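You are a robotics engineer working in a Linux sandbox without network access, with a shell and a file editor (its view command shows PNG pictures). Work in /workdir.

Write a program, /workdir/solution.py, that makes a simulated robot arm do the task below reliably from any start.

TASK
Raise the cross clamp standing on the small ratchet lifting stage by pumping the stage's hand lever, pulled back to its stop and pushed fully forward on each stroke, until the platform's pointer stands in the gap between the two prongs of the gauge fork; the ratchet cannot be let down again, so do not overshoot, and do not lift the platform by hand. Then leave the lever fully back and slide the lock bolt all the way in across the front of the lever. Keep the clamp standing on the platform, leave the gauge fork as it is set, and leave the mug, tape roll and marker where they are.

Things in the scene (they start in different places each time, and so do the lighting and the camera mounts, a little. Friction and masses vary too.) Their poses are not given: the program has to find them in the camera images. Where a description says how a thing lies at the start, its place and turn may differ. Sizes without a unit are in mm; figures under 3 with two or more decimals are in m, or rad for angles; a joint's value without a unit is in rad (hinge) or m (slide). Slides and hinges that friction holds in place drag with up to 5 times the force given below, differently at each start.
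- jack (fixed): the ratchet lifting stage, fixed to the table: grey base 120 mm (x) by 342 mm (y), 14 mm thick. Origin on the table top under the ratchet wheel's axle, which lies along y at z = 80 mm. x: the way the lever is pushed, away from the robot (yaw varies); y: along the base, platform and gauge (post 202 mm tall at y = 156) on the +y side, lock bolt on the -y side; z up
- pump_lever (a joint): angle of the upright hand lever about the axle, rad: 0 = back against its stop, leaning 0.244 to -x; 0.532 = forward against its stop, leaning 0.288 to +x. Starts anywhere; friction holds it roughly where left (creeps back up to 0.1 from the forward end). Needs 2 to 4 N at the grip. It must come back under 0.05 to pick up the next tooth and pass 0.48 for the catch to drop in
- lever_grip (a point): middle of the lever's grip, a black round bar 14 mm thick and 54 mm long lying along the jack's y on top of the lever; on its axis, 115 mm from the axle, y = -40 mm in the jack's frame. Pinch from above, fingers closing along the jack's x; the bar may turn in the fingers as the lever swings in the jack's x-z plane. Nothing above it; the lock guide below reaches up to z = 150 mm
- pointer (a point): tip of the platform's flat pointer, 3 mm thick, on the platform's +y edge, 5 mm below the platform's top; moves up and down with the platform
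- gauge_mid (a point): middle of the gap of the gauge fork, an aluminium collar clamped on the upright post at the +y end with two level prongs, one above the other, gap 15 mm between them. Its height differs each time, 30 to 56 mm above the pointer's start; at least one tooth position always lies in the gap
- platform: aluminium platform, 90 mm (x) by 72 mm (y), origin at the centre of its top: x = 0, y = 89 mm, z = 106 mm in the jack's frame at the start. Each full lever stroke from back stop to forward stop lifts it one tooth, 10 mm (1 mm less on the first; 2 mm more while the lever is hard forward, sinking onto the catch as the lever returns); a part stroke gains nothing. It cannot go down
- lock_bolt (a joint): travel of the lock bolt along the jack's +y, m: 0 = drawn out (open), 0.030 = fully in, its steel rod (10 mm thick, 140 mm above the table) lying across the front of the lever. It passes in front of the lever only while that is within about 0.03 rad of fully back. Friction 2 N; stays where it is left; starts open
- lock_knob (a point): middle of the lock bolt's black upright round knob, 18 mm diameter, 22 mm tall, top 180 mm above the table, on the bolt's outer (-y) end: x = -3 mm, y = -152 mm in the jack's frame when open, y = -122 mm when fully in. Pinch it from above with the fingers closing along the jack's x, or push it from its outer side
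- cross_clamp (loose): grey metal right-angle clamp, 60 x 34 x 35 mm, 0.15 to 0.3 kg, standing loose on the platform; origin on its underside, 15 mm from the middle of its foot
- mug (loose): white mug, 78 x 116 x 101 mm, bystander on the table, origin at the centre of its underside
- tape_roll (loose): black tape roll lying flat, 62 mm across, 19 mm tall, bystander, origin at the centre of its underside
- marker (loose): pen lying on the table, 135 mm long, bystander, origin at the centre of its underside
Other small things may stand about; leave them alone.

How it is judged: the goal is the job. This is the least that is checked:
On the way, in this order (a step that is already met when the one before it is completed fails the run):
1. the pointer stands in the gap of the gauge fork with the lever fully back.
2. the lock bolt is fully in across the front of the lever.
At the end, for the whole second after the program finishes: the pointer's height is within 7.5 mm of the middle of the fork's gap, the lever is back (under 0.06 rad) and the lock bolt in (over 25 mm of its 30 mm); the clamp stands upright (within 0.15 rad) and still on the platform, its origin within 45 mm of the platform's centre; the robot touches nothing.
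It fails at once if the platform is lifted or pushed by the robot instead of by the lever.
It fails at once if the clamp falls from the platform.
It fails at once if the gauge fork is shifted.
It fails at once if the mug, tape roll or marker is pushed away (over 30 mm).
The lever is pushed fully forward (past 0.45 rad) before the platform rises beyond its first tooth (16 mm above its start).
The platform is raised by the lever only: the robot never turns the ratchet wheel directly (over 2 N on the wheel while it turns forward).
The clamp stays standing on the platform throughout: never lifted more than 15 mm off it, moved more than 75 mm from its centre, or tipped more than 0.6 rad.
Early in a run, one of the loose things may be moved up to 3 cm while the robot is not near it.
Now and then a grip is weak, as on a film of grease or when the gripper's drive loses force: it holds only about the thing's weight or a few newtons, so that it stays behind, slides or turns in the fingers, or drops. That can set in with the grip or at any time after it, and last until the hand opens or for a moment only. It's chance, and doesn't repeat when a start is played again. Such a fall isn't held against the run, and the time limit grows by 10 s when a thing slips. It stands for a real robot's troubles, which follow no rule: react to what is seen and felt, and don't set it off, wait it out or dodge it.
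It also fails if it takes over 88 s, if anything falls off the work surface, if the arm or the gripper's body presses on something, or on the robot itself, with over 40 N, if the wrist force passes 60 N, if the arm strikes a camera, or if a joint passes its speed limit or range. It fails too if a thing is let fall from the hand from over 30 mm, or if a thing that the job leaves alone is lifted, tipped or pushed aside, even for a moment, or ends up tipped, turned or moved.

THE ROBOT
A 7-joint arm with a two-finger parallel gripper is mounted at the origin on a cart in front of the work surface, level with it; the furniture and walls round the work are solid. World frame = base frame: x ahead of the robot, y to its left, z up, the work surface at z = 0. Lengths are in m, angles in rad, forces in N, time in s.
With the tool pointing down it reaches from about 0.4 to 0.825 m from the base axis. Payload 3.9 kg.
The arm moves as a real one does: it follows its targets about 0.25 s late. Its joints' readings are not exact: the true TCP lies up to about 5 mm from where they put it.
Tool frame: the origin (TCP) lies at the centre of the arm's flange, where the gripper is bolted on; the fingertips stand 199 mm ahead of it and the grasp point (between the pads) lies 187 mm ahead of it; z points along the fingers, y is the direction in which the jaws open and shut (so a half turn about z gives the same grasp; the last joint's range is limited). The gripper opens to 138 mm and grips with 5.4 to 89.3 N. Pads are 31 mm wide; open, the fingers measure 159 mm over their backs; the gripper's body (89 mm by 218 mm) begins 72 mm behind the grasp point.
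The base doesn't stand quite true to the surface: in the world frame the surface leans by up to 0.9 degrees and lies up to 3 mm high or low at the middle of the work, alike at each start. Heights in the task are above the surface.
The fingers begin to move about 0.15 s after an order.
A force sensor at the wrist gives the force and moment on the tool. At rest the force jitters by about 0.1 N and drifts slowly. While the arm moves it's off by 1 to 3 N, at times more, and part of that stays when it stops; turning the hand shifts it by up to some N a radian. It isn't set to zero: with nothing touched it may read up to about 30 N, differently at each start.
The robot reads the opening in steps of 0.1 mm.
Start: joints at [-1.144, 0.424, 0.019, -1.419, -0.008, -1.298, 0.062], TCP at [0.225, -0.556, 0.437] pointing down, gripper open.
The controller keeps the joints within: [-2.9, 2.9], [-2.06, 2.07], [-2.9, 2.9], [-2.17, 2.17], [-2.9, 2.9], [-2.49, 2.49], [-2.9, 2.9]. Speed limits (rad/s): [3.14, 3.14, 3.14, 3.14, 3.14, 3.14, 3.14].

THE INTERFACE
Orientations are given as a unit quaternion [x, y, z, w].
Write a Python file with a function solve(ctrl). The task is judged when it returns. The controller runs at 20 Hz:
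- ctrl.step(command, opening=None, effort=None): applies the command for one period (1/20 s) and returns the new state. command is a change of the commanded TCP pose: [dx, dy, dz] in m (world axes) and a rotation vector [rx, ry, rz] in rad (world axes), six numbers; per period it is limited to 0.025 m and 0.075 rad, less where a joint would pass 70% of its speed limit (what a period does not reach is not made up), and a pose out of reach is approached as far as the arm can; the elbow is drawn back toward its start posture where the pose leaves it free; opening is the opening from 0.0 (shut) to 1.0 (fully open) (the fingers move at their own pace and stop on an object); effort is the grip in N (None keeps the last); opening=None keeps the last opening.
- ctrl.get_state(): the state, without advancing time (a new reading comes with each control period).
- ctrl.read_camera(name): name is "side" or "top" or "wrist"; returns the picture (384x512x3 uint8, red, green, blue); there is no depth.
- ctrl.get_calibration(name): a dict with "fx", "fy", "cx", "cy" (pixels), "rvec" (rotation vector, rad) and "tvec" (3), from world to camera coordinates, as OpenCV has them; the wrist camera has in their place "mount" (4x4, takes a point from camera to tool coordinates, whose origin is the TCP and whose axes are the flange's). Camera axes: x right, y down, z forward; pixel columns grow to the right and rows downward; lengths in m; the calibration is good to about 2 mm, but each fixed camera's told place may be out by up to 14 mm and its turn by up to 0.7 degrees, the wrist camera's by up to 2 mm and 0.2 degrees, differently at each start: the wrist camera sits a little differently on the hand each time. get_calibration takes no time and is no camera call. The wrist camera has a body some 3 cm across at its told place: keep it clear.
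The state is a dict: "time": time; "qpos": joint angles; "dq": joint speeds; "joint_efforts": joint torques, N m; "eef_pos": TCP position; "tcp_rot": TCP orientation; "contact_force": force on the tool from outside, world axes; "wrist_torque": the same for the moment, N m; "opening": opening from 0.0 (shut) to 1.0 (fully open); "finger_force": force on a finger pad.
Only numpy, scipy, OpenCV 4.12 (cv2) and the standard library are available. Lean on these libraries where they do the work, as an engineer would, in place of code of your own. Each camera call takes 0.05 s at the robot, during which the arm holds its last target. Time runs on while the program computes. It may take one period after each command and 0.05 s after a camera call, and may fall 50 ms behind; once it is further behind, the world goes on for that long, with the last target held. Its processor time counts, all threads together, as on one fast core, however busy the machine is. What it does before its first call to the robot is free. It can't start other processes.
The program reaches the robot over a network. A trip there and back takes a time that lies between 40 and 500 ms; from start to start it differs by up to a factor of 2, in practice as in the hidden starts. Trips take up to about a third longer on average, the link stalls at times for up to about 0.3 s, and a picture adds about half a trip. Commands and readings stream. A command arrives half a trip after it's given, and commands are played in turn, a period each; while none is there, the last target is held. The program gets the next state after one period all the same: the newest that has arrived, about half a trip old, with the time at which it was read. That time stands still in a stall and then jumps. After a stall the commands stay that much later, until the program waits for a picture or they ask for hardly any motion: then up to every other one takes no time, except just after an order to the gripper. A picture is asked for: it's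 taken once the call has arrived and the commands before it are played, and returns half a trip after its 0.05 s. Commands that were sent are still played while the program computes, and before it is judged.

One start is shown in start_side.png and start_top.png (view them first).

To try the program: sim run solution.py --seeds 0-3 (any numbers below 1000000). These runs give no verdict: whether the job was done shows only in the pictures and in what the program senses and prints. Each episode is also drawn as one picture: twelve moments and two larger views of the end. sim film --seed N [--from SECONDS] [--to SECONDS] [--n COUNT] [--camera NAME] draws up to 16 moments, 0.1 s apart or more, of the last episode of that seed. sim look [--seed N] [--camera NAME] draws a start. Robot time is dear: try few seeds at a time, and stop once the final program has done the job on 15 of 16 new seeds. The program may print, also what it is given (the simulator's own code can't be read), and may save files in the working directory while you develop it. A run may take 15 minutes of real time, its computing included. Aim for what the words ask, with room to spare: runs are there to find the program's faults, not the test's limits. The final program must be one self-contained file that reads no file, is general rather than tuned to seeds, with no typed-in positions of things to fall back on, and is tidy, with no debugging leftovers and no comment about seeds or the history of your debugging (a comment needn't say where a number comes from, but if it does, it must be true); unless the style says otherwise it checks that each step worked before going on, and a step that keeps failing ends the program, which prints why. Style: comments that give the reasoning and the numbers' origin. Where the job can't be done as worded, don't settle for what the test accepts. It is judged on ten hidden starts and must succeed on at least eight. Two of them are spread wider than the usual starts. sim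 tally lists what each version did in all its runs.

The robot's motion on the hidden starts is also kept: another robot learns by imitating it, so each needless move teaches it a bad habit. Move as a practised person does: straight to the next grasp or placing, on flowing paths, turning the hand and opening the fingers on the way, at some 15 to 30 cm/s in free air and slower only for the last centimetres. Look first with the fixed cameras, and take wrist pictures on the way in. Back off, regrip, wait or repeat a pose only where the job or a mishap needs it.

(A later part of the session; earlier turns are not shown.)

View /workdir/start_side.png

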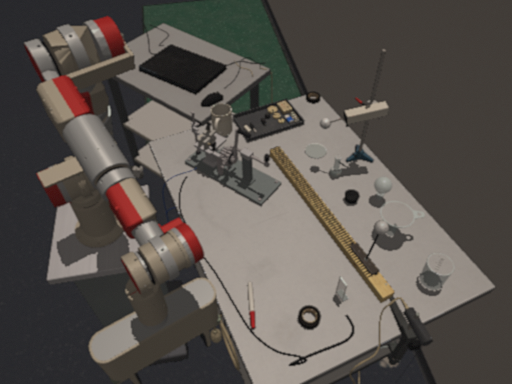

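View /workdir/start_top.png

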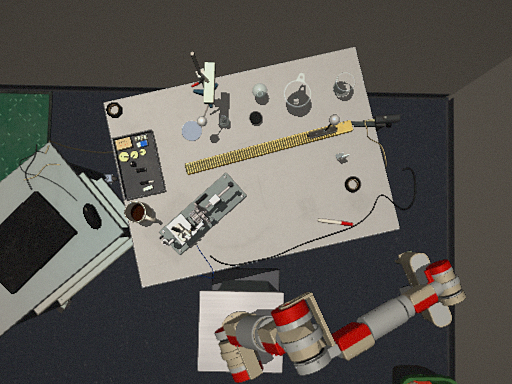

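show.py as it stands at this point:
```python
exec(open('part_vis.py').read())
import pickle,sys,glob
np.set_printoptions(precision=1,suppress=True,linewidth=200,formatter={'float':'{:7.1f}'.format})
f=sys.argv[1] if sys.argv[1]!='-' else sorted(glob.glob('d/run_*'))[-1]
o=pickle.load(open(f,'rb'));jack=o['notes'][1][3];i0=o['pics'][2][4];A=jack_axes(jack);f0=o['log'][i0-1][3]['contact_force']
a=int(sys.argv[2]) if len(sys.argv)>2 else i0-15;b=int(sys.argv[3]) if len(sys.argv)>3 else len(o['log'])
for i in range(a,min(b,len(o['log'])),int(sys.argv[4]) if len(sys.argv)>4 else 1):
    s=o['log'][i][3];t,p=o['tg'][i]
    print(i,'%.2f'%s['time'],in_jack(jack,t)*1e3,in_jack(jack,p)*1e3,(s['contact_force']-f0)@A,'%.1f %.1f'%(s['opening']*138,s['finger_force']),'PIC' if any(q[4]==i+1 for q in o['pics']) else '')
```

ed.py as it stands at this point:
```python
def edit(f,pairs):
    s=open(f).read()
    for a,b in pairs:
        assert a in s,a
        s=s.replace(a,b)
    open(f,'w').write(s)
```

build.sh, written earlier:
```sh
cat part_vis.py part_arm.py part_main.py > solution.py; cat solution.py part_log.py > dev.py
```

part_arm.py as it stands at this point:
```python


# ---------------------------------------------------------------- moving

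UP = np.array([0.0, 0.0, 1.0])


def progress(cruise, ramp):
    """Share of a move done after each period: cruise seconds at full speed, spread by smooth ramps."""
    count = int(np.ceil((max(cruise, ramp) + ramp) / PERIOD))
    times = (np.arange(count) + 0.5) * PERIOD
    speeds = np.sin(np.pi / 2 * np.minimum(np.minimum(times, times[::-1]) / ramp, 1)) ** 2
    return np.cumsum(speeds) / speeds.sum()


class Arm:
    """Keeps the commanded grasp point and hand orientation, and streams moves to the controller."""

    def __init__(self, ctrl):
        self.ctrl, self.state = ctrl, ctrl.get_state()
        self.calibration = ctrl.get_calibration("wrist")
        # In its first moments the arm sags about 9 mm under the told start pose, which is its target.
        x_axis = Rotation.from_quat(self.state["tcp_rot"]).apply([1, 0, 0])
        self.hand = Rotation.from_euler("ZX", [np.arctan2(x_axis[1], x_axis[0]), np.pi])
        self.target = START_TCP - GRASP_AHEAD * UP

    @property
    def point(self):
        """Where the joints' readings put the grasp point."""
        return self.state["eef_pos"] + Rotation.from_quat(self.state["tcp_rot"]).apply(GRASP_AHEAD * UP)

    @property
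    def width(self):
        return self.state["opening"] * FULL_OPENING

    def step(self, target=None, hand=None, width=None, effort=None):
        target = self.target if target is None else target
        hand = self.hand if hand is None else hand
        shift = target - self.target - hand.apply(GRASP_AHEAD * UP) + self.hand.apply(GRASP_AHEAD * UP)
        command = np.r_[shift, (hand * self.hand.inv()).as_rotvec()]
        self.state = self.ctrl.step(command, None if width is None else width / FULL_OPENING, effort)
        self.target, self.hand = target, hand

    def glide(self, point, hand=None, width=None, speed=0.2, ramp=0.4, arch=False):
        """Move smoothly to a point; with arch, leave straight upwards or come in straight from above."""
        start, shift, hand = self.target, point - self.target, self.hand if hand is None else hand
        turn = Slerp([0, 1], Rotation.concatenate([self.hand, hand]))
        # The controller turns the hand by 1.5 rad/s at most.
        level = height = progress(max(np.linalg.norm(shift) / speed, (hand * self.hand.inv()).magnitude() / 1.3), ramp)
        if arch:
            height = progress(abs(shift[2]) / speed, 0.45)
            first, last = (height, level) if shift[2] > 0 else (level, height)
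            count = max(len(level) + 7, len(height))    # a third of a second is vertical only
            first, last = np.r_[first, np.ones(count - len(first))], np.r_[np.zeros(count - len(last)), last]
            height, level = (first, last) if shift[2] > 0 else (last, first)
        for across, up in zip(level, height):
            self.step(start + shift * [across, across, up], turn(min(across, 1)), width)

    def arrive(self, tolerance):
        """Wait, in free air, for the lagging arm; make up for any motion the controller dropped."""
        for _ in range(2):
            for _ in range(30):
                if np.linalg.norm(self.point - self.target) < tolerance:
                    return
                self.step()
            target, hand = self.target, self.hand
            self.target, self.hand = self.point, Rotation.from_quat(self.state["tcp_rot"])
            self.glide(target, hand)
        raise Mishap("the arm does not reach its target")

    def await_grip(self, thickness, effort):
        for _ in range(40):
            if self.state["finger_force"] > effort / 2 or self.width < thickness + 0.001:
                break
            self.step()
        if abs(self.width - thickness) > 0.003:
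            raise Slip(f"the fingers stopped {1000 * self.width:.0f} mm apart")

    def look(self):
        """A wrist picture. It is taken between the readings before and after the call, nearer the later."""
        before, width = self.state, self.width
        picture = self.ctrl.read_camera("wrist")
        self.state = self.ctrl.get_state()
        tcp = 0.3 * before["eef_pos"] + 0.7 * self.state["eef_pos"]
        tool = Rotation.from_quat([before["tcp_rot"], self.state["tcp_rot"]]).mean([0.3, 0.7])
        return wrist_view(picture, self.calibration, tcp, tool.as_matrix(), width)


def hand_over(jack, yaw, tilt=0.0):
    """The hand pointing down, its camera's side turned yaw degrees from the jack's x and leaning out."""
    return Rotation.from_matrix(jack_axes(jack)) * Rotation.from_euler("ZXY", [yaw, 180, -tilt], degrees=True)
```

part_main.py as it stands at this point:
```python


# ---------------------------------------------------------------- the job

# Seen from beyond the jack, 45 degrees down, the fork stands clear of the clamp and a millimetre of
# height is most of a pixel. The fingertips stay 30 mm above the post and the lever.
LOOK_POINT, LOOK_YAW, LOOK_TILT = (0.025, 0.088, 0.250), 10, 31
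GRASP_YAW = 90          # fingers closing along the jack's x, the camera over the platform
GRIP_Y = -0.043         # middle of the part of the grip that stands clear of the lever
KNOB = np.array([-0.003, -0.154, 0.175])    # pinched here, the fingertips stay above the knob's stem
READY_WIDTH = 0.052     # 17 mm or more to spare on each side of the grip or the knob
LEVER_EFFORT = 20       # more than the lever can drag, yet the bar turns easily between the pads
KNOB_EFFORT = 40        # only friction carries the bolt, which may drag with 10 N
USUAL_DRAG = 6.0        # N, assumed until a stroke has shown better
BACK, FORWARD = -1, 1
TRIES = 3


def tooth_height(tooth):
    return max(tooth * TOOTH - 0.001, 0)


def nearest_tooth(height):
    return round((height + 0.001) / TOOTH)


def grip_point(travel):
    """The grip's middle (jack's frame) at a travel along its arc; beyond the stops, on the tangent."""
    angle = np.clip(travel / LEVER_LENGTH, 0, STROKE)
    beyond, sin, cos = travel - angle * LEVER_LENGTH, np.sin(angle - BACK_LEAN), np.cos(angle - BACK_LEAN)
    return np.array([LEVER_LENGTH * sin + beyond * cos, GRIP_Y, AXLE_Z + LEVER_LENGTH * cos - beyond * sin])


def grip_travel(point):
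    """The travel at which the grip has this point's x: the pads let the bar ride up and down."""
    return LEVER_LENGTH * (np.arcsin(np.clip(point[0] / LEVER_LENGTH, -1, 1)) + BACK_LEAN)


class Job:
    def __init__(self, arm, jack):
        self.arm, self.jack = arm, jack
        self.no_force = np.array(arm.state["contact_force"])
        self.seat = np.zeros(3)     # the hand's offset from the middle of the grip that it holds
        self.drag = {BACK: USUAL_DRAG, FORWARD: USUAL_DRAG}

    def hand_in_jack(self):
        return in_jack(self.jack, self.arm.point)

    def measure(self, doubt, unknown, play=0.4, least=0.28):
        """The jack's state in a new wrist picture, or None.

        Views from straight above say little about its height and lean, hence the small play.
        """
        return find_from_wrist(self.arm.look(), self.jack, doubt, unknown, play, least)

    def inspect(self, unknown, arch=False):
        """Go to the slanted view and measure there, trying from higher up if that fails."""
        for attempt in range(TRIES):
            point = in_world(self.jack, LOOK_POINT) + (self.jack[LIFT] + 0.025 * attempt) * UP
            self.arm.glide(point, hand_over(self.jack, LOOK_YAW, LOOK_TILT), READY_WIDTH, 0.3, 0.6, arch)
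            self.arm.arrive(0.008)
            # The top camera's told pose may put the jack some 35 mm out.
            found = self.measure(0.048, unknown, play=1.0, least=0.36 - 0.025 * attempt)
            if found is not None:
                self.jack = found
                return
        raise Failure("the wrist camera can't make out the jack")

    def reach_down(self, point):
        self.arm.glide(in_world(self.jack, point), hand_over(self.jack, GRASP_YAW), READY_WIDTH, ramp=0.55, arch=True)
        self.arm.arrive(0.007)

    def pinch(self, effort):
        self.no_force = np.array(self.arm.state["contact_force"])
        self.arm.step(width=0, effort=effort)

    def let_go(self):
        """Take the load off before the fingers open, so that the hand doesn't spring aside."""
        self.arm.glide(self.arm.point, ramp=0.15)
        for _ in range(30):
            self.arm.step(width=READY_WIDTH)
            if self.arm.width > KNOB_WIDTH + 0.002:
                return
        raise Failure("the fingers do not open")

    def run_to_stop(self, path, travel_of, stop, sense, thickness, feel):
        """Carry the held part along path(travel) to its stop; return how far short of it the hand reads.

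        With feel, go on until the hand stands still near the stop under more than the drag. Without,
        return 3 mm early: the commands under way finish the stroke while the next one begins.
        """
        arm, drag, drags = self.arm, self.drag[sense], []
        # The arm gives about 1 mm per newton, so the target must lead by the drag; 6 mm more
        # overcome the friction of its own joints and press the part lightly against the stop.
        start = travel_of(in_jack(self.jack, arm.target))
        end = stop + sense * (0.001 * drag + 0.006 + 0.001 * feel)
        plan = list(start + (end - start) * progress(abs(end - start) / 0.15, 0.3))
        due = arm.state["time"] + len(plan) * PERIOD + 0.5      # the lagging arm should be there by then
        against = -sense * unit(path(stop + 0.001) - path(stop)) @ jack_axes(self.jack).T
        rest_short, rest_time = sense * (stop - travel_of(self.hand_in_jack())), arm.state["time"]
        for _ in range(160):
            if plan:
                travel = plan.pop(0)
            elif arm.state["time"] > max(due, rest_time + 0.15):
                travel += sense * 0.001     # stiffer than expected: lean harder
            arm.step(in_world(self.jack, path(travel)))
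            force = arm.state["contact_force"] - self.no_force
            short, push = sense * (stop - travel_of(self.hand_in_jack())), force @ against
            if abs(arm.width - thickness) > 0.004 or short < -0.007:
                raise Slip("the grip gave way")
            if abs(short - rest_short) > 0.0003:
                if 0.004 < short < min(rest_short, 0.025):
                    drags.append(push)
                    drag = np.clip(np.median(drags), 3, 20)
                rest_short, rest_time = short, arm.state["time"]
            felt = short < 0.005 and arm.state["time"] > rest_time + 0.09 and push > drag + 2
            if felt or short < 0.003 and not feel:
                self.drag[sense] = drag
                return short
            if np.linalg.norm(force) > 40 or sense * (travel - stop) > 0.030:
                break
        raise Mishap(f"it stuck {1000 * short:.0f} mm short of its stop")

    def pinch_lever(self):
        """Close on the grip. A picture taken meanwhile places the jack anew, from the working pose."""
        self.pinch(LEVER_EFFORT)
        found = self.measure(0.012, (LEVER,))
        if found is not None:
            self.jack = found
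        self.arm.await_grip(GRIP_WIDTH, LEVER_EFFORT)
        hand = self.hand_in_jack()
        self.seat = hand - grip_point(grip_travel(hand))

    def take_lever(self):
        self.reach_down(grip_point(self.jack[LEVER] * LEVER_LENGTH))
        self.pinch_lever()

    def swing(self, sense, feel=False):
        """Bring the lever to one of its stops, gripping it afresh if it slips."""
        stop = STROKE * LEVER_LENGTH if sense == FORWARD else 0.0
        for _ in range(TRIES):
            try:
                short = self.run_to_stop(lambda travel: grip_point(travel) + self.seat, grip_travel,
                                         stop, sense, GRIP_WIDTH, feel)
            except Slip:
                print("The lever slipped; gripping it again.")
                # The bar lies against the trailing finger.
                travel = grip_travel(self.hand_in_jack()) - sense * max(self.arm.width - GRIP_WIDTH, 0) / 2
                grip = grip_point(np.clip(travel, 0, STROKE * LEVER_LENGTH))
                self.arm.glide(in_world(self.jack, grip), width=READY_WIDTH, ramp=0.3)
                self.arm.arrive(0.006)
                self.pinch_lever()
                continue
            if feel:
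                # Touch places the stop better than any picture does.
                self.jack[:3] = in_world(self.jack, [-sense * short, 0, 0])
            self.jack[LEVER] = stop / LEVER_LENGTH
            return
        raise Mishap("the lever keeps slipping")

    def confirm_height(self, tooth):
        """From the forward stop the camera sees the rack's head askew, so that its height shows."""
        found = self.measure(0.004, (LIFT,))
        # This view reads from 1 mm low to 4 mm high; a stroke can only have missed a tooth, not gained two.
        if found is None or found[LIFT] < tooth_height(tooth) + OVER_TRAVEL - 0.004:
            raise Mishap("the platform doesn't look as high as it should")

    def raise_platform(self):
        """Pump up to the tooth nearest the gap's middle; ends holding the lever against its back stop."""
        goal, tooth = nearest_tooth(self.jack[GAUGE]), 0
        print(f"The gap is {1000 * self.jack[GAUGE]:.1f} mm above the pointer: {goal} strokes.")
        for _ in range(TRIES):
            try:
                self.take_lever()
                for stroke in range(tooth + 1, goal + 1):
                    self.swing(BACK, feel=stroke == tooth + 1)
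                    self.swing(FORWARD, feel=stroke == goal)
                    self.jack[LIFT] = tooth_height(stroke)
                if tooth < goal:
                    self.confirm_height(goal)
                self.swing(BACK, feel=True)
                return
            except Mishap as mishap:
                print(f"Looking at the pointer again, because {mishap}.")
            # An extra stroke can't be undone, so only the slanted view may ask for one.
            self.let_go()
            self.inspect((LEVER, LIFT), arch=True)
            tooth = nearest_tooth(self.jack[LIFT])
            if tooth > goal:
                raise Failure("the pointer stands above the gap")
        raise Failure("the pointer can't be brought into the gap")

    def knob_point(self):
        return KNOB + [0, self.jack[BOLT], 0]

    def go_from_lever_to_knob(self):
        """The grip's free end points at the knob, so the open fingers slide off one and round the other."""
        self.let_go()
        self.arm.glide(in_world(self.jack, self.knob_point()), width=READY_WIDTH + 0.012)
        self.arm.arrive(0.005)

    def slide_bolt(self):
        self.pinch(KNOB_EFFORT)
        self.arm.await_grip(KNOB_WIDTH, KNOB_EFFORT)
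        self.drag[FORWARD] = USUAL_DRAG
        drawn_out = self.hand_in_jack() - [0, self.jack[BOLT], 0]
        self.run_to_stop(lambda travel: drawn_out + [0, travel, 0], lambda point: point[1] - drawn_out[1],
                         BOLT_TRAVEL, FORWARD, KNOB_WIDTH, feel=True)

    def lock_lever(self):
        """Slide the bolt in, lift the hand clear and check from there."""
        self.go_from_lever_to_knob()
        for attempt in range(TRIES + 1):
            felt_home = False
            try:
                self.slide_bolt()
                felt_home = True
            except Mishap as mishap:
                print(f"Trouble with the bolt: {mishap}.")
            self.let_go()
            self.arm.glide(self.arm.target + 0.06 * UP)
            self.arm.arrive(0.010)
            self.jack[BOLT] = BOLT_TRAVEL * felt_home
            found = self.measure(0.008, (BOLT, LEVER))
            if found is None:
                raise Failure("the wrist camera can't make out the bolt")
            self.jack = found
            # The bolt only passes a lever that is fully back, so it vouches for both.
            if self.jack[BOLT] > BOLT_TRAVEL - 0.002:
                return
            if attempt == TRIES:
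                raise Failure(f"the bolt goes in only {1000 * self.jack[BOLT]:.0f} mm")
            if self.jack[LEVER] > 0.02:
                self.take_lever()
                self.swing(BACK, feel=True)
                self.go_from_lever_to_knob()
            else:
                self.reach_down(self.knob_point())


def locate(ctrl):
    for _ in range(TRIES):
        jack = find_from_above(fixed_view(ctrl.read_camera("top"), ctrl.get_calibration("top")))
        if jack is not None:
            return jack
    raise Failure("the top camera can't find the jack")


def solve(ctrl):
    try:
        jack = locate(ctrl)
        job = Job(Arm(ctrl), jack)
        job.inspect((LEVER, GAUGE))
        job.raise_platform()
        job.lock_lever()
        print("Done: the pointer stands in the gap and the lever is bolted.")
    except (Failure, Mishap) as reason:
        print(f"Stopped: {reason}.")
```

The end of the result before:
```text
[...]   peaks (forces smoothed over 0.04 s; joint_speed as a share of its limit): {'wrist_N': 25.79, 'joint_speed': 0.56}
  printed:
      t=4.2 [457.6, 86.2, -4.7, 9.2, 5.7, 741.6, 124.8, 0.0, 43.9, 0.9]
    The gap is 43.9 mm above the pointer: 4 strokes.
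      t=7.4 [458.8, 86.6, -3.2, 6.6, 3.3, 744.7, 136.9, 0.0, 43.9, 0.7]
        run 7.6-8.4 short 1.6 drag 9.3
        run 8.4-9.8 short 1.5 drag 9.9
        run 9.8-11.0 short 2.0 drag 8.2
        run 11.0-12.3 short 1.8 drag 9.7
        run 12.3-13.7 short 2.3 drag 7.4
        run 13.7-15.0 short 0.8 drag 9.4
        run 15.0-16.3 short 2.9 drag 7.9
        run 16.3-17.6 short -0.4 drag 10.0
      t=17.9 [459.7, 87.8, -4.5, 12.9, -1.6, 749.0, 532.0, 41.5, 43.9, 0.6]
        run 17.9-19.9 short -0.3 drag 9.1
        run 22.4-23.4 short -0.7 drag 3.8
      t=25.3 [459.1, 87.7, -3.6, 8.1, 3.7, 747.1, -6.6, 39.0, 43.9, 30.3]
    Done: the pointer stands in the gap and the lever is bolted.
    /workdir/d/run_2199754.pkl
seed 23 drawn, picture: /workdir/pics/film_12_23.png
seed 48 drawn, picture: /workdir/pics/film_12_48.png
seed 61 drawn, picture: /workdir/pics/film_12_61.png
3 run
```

```bash
cd /workdir; cat > rep.py <<'E'
exec(open('solution.py').read())
import pickle,glob,sys
from scipy.signal import find_peaks
np.set_printoptions(precision=1,suppress=True,linewidth=200)
for f in sorted(glob.glob('d/run_*'))[-int(sys.argv[1]):]:
    o=pickle.load(open(f,'rb'));j=o['notes'][1][3]
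    if j is None:j=o['notes'][0][3]
    A=jack_axes(j)
    w=np.array([l[3]['opening']*138 for l in o['log']]);ff=np.array([l[3]['finger_force'] for l in o['log']])
    P=np.array([in_jack(j,p)*1e3 for t,p in o['tg']]);T=np.array([in_jack(j,t)*1e3 for t,p in o['tg']]);F=np.array([l[3]['contact_force'] for l in o['log']]);i0=o['pics'][2][4];F=(F-F[i0-1])@A
    i=np.flatnonzero((abs(w-17.4)<.5)&(ff>3));segs=np.split(i,np.flatnonzero(np.diff(i)>1)+1)
    Q=np.array([l[3]['qpos'] for l in o['log']]);fr=np.linalg.norm(F[(w>30)],axis=1)
    print(f,'bolt',[np.array((P[s[0],1],P[s,1].max()-P[s[0],1],F[s,1].min())) for s in segs if len(s)>4],'q7 %.2f q4 %.2f'%(Q[:,6].min(),Q[:,3].min()),'free F %.1f'%fr.max(),'minff %.0f'%ff[(w<19)&np.roll(w<19,3)&np.roll(w<19,-4)].min())
    i=np.flatnonzero((abs(w-13.7)<1)&(ff>1));x=P[i,0]
    k=np.argmax(np.linalg.norm(F,axis=1));print('   fwd',x[find_peaks(x,prominence=10)[0]],'back',x[find_peaks(-x,prominence=10)[0]],'%.1f'%x[-3],'grasp',P[i[0]],'Fmax',k,F[k])
E
python3 rep.py 3; python3 show.py d/run_2199808.pkl 425 520 2;python3 show.py d/run_2199754.pkl 335 375 2
```

```text
d/run_2199754.pkl bolt [array([-152.3,   30.1,  -15.4])] q7 -2.33 q4 -1.88 free F 8.0 minff 20
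   fwd [34.4 34.6 34.7 34.8] back [-26.3 -26.2 -26.1 -26. ] -26.2 grasp [-12.4 -42.3 191.9] Fmax 331 [-16.6   9.9  18.7]
d/run_2199808.pkl bolt [array([-150.5,   28.2,  -13.4])] q7 -2.04 q4 -1.89 free F 4.3 minff 20
   fwd [32.2 32.4 32.5 32.6 32.7] back [-28.6 -28.6 -28.5 -28.5] -28.5 grasp [-23.7 -44.  193.9] Fmax 374 [-22.6   4.9  26.8]
d/run_2199881.pkl bolt [array([-153.4,   28. ,  -19.3])] q7 -2.18 q4 -1.60 free F 5.7 minff 20
   fwd [34.4 34.7 34.7 34.7 34.7 34.8] back [-26.2 -26.  -26.  -26.  -26.  -26. ] -26.0 grasp [ 15.7 -37.4 194.8] Fmax 533 [ 10.7 -19.3  -7.6]
425 22.52 [  -10.0  -125.2   179.8] [  -25.2   -60.5   191.0] [   -0.9     0.1    -0.3] 64.0 0.0 
427 22.62 [   -6.5  -140.4   177.1] [  -21.8   -76.5   188.6] [   -0.4    -0.1    -0.4] 64.0 0.0 
429 22.73 [   -4.5  -149.5   175.5] [  -17.7   -93.2   185.8] [   -0.1    -0.1    -0.2] 64.0 0.0 
431 22.76 [   -3.8  -152.2   175.0] [  -16.4   -98.9   184.7] [   -0.8     0.1    -0.9] 64.0 0.0 
433 22.93 [   -3.8  -152.3   175.0] [   -9.0  -128.3   179.5] [    0.4     0.1    -0.4] 64.0 0.0 
435 23.03 [   -3.8  -152.3   175.0] [   -5.7  -143.2   177.6] [    0.6    -1.9     0.8] 64.0 0.0 
437 23.12 [   -3.8  -152.3   175.0] [   -7.7  -152.4   176.5] [   -1.1    -3.6    -0.5] 64.0 0.0 
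439 23.23 [   -3.8  -152.3   175.0] [   -5.3  -152.8   175.7] [    1.0    -2.1    -1.3] 64.0 0.0 
441 23.33 [   -3.8  -152.3   175.0] [   -3.6  -151.2   175.7] [    0.7    -1.2    -0.1] 64.0 0.0 
443 23.43 [   -3.8  -152.3   175.0] [   -2.3  -149.5   175.5] [    0.4    -0.6     0.3] 60.9 0.0 
445 23.54 [   -3.8  -152.3   175.0] [   -2.5  -150.1   175.4] [   -0.1    -0.7    -0.3] 34.5 0.0 
447 23.62 [   -3.8  -152.3   175.0] [   -3.6  -150.5   175.3] [   -2.8     0.5     1.5] 17.4 40.3 
449 23.72 [   -3.6  -151.1   175.3] [   -3.5  -150.5   175.3] [    0.1     0.1     0.7] 17.4 40.0 
451 23.82 [   -3.6  -143.9   175.3] [   -3.5  -150.6   175.3] [    0.6     0.9     1.8] 17.4 40.0 
453 23.93 [   -3.6  -130.8   175.3] [   -3.5  -150.6   175.3] [    0.9     1.6     2.3] 17.4 40.0 
455 24.03 [   -3.6  -117.6   175.3] [   -3.5  -150.6   175.3] [    0.7     1.4     2.1] 17.4 40.0 
457 24.12 [   -3.6  -110.4   175.3] [   -3.4  -150.5   175.3] [   -2.0    -1.3     2.0] 17.4 40.0 
459 24.23 [   -3.6  -109.2   175.3] [   -3.5  -150.5   175.3] [    0.8    -1.6     2.5] 17.4 40.0 
461 24.32 [   -3.6  -109.2   175.3] [   -3.7  -147.8   175.5] [    7.4   -11.1   -11.1] 17.4 40.0 
463 24.42 [   -3.6  -109.2   175.3] [   -3.7  -138.0   175.4] [    5.5    -9.4    -8.3] 17.4 40.0 
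465 24.53 [   -3.6  -109.2   175.3] [   -3.6  -130.7   175.4] [    6.1   -10.7    -7.8] 17.4 40.0 
467 24.63 [   -3.6  -109.2   175.3] [   -3.7  -128.4   175.4] [    5.6   -10.6    -8.4] 17.4 40.0 
469 24.72 [   -3.6  -109.2   175.3] [   -3.7  -127.2   175.4] [    5.8   -10.5    -8.0] 17.4 40.0 
471 24.82 [   -3.6  -109.2   175.3] [   -3.7  -126.7   175.4] [    5.7   -10.3    -8.2] 17.4 40.0 
473 24.92 [   -3.6  -109.2   175.3] [   -3.6  -126.5   175.4] [    5.6   -10.3    -8.2] 17.4 40.0 
475 25.03 [   -3.6  -109.2   175.3] [   -3.7  -126.3   175.4] [    5.8   -10.4    -7.9] 17.4 40.0 
477 25.13 [   -3.6  -107.2   175.3] [   -3.6  -126.2   175.4] [    5.6   -10.3    -7.9] 17.4 40.0 
479 25.20 [   -3.6  -107.2   175.3] [   -3.7  -126.1   175.4] [    5.6   -10.4    -7.9] 17.4 40.0 
481 25.30 [   -3.6  -107.2   175.3] [   -3.6  -126.0   175.4] [    5.8   -10.5    -8.1] 17.4 40.0 
483 25.41 [   -3.6  -106.2   175.3] [   -3.7  -125.3   175.4] [    5.7   -10.2    -7.8] 17.4 40.0 
485 25.53 [   -3.6  -106.2   175.3] [   -3.7  -124.7   175.4] [    5.5   -10.3    -7.9] 17.4 40.0 
487 25.63 [   -3.6  -106.2   175.3] [   -3.7  -124.2   175.4] [    5.5   -10.3    -8.2] 17.4 40.0 
489 25.73 [   -3.6  -106.2   175.3] [   -3.7  -123.7   175.4] [    5.5   -10.2    -8.0] 17.4 40.0 
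491 25.84 [   -3.6  -106.2   175.3] [   -3.7  -123.5   175.4] [    5.5   -10.3    -7.9] 17.4 40.0 
493 25.93 [   -3.6  -106.2   175.3] [   -3.7  -123.4   175.4] [    5.6   -10.4    -7.8] 17.4 40.0 
495 26.03 [   -3.6  -105.2   175.3] [   -3.7  -123.3   175.4] [    5.4   -10.3    -7.8] 17.4 40.0 
497 26.13 [   -3.6  -103.2   175.3] [   -3.6  -123.3   175.4] [    5.3   -10.5    -7.8] 17.4 40.0 
499 26.24 [   -3.6  -103.2   175.3] [   -3.7  -123.2   175.4] [    5.6   -10.3    -7.9] 17.4 40.0 
501 26.33 [   -3.6  -103.2   175.3] [   -3.7  -122.5   175.4] [    5.6   -10.6    -8.0] 17.4 40.0 
503 26.42 [   -3.6  -103.2   175.3] [   -3.7  -122.4   175.4] [    5.7   -12.3    -9.0] 17.4 40.0 
505 26.53 [   -3.6  -103.6   175.3] [   -3.7  -122.4   175.4] [    5.9   -13.2    -9.3] 17.4 40.0 
507 26.63 [   -3.6  -112.8   175.4] [   -3.7  -122.3   175.4] [    6.0   -13.3    -9.5] 17.4 40.0 
509 26.72 [   -3.7  -121.9   175.4] [   -3.7  -122.3   175.4] [    6.0   -13.4    -9.6] 17.4 40.0 
511 26.83 [   -3.7  -122.4   175.4] [   -3.7  -122.4   175.4] [    6.6   -11.5    -9.2] 17.4 40.0 
513 26.90 [   -3.7  -122.4   175.4] [   -3.7  -122.4   175.4] [    6.2    -9.2    -6.1] 17.4 40.0 
515 27.04 [   -3.7  -122.4   175.4] [   -3.6  -122.5   175.4] [    3.1    -4.9    -5.2] 17.4 40.0 
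517 27.12 [   -3.7  -122.4   175.4] [   -5.6  -121.6   175.6] [   -0.5    -0.7    -0.0] 24.9 0.0 
519 27.23 [   -3.7  -122.4   176.1] [   -6.4  -121.3   175.8] [   -0.2    -0.8    -0.7] 48.0 0.0 
335 18.39 [    8.8   -42.3   192.3] [   34.8   -43.3   186.5] [  -15.6     9.4    13.9] 13.8 20.1 
337 18.46 [   -5.4   -42.3   192.3] [   34.7   -43.1   186.7] [   -9.0     4.4     2.7] 13.8 20.0 
339 18.59 [  -19.5   -42.3   190.5] [   34.3   -42.9   187.2] [    4.2    -2.3   -13.6] 13.7 20.0 
341 18.69 [  -32.2   -42.3   187.5] [   25.0   -43.0   189.9] [    5.1    -4.2   -10.9] 13.7 20.0 
343 18.78 [  -39.1   -42.3   185.8] [   15.0   -43.0   192.1] [    6.8    -5.3    -9.1] 13.7 20.0 
345 18.89 [  -40.2   -42.3   185.5] [    2.5   -43.2   193.4] [    8.2    -3.7    -1.1] 13.7 20.0 
347 18.98 [  -40.2   -42.3   185.5] [   -7.9   -43.4   193.5] [    8.6    -2.3     4.6] 13.7 20.0 
349 19.09 [  -40.2   -42.3   185.5] [  -17.6   -43.5   192.8] [    7.7    -1.0     5.8] 13.7 20.0 
351 19.18 [  -40.2   -42.3   185.5] [  -22.2   -43.5   192.2] [    6.8    -1.4     6.9] 13.7 20.0 
353 19.27 [  -40.2   -42.3   185.5] [  -24.6   -43.6   191.8] [    7.4    -1.1     6.7] 13.7 20.0 
355 19.39 [  -40.2   -42.3   185.5] [  -26.0   -43.6   191.5] [    7.3    -1.2     7.3] 13.7 20.0 
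357 19.49 [  -40.2   -42.3   185.5] [  -26.0   -43.6   191.5] [    8.1    -1.1     7.2] 13.7 20.0 
359 19.60 [  -40.2   -42.3   185.5] [  -26.0   -43.6   191.5] [    8.2    -1.2     7.5] 13.7 20.0 
361 19.67 [  -42.2   -42.3   185.0] [  -26.0   -43.6   191.5] [    8.3    -1.2     7.4] 13.7 20.0 
363 19.78 [  -44.1   -42.3   184.6] [  -26.0   -43.6   191.5] [    8.4    -1.2     7.4] 13.7 20.0 
365 19.89 [  -46.0   -42.3   184.1] [  -26.0   -43.6   191.5] [    8.8    -1.2     7.7] 13.7 20.0 
367 20.00 [  -46.5   -42.3   184.0] [  -26.1   -43.6   191.5] [   10.1    -1.3     8.1] 13.7 20.0 
369 20.08 [  -36.5   -42.9   187.7] [  -26.2   -43.6   191.5] [   12.3    -1.2     8.3] 13.7 20.0 
371 20.18 [  -26.5   -43.6   191.3] [  -26.2   -43.6   191.5] [   14.0    -1.2     8.4] 13.7 20.0 
373 20.29 [  -26.1   -43.6   191.5] [  -26.2   -43.6   191.5] [   14.4    -1.3     7.7] 13.7 20.0
```

```bash
cd /workdir; python3 - <<'E'
from ed import edit
s=open('part_arm.py').read()
a=s.index("    def arrive(");b=s.index("    def await_grip")
s=s[:a]+'''    def arrive(self, tolerance):
        """Wait for the lagging arm to come near its target; False if it doesn't within 2 s."""
        for _ in range(40):
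            if np.linalg.norm(self.point - self.target) < tolerance:
                return True
            self.step()
        return False

    def reckon_anew(self):
        """In free air the arm ends up on the controller's target, whatever motion that has dropped."""
        self.target, self.hand = self.point, Rotation.from_quat(self.state["tcp_rot"])

'''+s[b:]
open('part_arm.py','w').write(s)
s=open('part_main.py').read()
a=s.index("    def go_from_lever_to_knob");b=s.index("def locate(")
s=s[:a]+'''    def go_from_lever_to_knob(self):
        """The grip's free end points at the knob, so the open fingers slide off one and round the other."""
        self.let_go()
        self.arm.glide(in_world(self.jack, self.knob_point()), width=READY_WIDTH + 0.012)
        if not self.arm.arrive(0.005):
            raise Mishap("the hand doesn't get to the knob")

    def slide_bolt(self):
        self.pinch(KNOB_EFFORT)
        self.arm.await_grip(KNOB_WIDTH, KNOB_EFFORT)
        self.drag[FORWARD] = BOLT_DRAG
        drawn_out = self.hand_in_jack() - [0, self.jack[BOLT], 0]
        self.run_to_stop(lambda travel: drawn_out + [0, travel, 0], lambda point: point[1] - drawn_out[1],
                         BOLT_TRAVEL, FORWARD, KNOB_WIDTH, feel=True, known=False)

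    def lock_lever(self):
        """Slide the bolt in, lift the hand clear and check from there."""
        for attempt in range(TRIES + 1):
            felt_home = False
            try:
                if attempt == 0:
                    self.go_from_lever_to_knob()
                elif self.jack[LEVER] > 0.02:
                    self.take_lever()
                    self.swing(BACK, feel=True)
                    self.go_from_lever_to_knob()
                else:
                    self.reach_down(self.knob_point())
                self.slide_bolt()
                felt_home, self.jack[BOLT] = True, BOLT_TRAVEL
            except Mishap as mishap:
                print(f"Trouble with the bolt: {mishap}.")
            self.let_go()
            self.arm.glide(in_world(self.jack, KNOB + [0, BOLT_TRAVEL, 0.06]), arch=not felt_home)
            self.arm.arrive(0.010)
            found = self.measure(0.008, (BOLT, LEVER))
            if found is None:
                raise Failure("the wrist camera can't make out the bolt")
            self.jack = found
            # The bolt only passes a lever that is fully back, so it vouches for both.
            if self.jack[BOLT] > BOLT_TRAVEL - 0.0015:
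                return
        raise Failure(f"the bolt goes in only {1000 * self.jack[BOLT]:.0f} mm")


'''+s[b:]
open('part_main.py','w').write(s)
edit('part_main.py',[
('''USUAL_DRAG = 6.0        # N, assumed until a stroke has shown better
''','''LEVER_DRAG = 7.0        # N, pads included; mid-range of what was felt, assumed until a stroke tells
BOLT_DRAG = 9.0         # N, near the top of the told 2 to 10, as there is only the one push
'''),
("{BACK: USUAL_DRAG, FORWARD: USUAL_DRAG}\n","{BACK: LEVER_DRAG, FORWARD: LEVER_DRAG}\n        self.stops_known = False    # whether the lever's stops were felt with the present grip\n"),
('''beyond the stops, on the tangent."""
    angle = np.clip(travel / LEVER_LENGTH, 0, STROKE)
    beyond, sin, cos = travel - angle * LEVER_LENGTH, np.sin(angle - BACK_LEAN), np.cos(angle - BACK_LEAN)
    return np.array([LEVER_LENGTH * sin + beyond * cos, GRIP_Y, AXLE_Z + LEVER_LENGTH * cos - beyond * sin])''',
'''beyond the stops, level onwards."""
    angle = np.clip(travel / LEVER_LENGTH, 0, STROKE)
    beyond, lean = travel - angle * LEVER_LENGTH, angle - BACK_LEAN
    return np.array([LEVER_LENGTH * np.sin(lean) + beyond, GRIP_Y, AXLE_Z + LEVER_LENGTH * np.cos(lean)])'''),
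("            self.arm.arrive(0.008)\n","            if not self.arm.arrive(0.008):\n                self.arm.reckon_anew()\n"),
("        self.arm.arrive(0.007)\n","        if not self.arm.arrive(0.007):\n            raise Mishap(\"the hand doesn't get down to its grasp\")\n"),
("sense, thickness, feel):","sense, thickness, feel, known):"),
('''        With feel, go on until the hand stands still near the stop under more than the drag. Without,
        return 3 mm early: the commands under way finish the stroke while the next one begins.''',
'''        With feel, go on until the hand stands still at the stop: at its very place if that is known by
        touch, else near it under more force than the drag. Without feel, return 3 mm early: the
        commands under way finish the stroke while the next one begins.'''),
("(0.001 * drag + 0.006 + 0.001 * feel)","(0.001 * drag + 0.0065)"),("drag; 6 mm more","drag; 6.5 mm more"),
("PERIOD + 0.5      #","PERIOD + 0.55     #"),
("unit(path(stop + 0.001) - path(stop))","unit(path(stop - sense * 0.001) - path(stop))"),("against = -sense * unit(","against = unit("),
('''elif arm.state["time"] > max(due, rest_time + 0.15):''','''elif arm.state["time"] > due:'''),
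('''            felt = short < 0.005 and arm.state["time"] > rest_time + 0.09 and push > drag + 2
            if felt or short < 0.003 and not feel:''','''            standing = arm.state["time"] > rest_time + 0.09
            felt = standing and (known and short < 0.0006 or short < 0.005 and push > drag + 2)
            if felt or short < 0.003 and not feel:'''),
("stop, sense, GRIP_WIDTH, feel)","stop, sense, GRIP_WIDTH, feel, self.stops_known)"),
('''            if feel:
                # Touch places the stop better than any picture does.
                self.jack[:3] = in_world(self.jack, [-sense * short, 0, 0])
''','''            if feel and not self.stops_known:
                # Touch places the stop better than any picture does.
                self.jack[:3] = in_world(self.jack, [-sense * short, 0, 0])
                self.stops_known = True
'''),
("                short = self.run_to_stop(lambda","                feel = feel or not self.stops_known\n                short = self.run_to_stop(lambda"),
("self.swing(BACK, feel=stroke == tooth + 1)","self.swing(BACK)"),
("        self.seat = hand - grip_point(grip_travel(hand))\n","        self.seat, self.stops_known = hand - grip_point(grip_travel(hand)), False\n"),
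("sense * (travel - stop) > 0.030","sense * (travel - stop) > 0.040"),
])
E
sh build.sh
cat > part_fault.py <<'E'

# fault injection (harness only): weak drive in the 2nd forward stroke, a short 3rd stroke, weak drive on the knob
_rs2 = Job.run_to_stop
_n = [0, 0]
def _faulty(self, path, travel_of, stop, sense, thickness, feel, known):
    if thickness == GRIP_WIDTH and sense == FORWARD:
        _n[0] += 1
        if _n[0] == 2: print('  FAULT weak lever'); self.arm.step(effort=5.4)
        if _n[0] == 3:
            print('  FAULT short stroke'); self.arm.glide(in_world(self.jack, path(0.04))); return 0.0
    if thickness == KNOB_WIDTH:
        _n[1] += 1
        if _n[1] == 1: print('  FAULT weak knob'); self.arm.step(effort=5.4)
    return _rs2(self, path, travel_of, stop, sense, thickness, feel, known)
Job.run_to_stop = _faulty
E
cat dev.py part_fault.py > fault.py; sim run fault.py --seeds 23; python3 rep.py 1
```

```text
seed 23: ran (39.33 s, 0.65 s of it while the program computed)
  peaks (forces smoothed over 0.04 s; joint_speed as a share of its limit): {'wrist_N': 28.9, 'joint_speed': 0.54}
  printed:
      t=3.7 [477.4, 36.9, -1.4, 2.2, 6.6, 299.5, 45.0, 0.0, 48.3, 1.6]
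    The gap is 48.3 mm above the pointer: 5 strokes.
      t=6.5 [481.6, 42.0, -1.7, 4.7, 0.9, 311.1, 54.4, 0.0, 48.3, 1.6]
        run 6.7-7.6 short -0.9 drag 7.0
        run 7.6-8.9 short 2.5 drag 9.9
        run 8.9-10.3 short 0.3 drag 6.9
      FAULT weak lever
    The lever slipped; gripping it again.
      t=12.2 [482.3, 43.0, -1.5, 7.0, 1.7, 311.9, -4.1, 9.0, 48.3, 1.6]
      FAULT short stroke
        run 13.2-14.2 short 2.6 drag 5.9
        run 14.2-15.5 short 1.4 drag 10.5
        run 15.5-16.8 short 1.4 drag 7.4
        run 16.8-18.0 short 1.1 drag 9.8
        run 18.0-19.3 short 0.7 drag 8.3
        run 19.3-20.6 short 1.2 drag 10.1
      t=20.8 [482.2, 41.5, -3.2, 6.2, -3.6, 310.2, 532.0, 43.0, 48.3, 1.7]
    Looking at the pointer again, because the platform doesn't look as high as it should.
      t=24.1 [478.1, 43.2, -3.3, 10.6, 10.4, 318.2, 526.2, 41.5, 48.3, 1.7]
      t=26.8 [481.6, 43.0, -2.0, 15.2, 0.1, 308.9, 535.4, 41.5, 48.3, 1.9]
        run 27.1-28.1 short -0.4 drag 8.7
        run 28.1-29.5 short -0.4 drag 10.2
      t=29.8 [481.8, 42.6, -2.1, 15.9, 0.1, 309.6, 532.0, 51.8, 48.3, 2.0]
        run 29.8-31.1 short 0.0 drag 6.4
      FAULT weak knob
    Trouble with the bolt: the grip gave way.
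      t=37.9 [481.3, 44.1, -1.2, 13.8, 1.4, 312.4, -0.2, 49.0, 48.3, 29.8]
    Done: the pointer stands in the gap and the lever is bolted.
    /workdir/d/run_2203129.pkl
seed 23 drawn, picture: /workdir/pics/film_13_23.png
1 run
d/run_2203129.pkl bolt [array([-151.6,   40.5,  -12.6])] q7 -2.06 q4 -1.89 free F 4.3 minff 5
   fwd [32.2  2.9 32.6 32.7 32.6 32.2] back [-28.7 -28.6 -28.6 -28.6 -28.9] -28.7 grasp [-23.8 -44.5 193.5] Fmax 339 [-23.    7.1  18.5]
```

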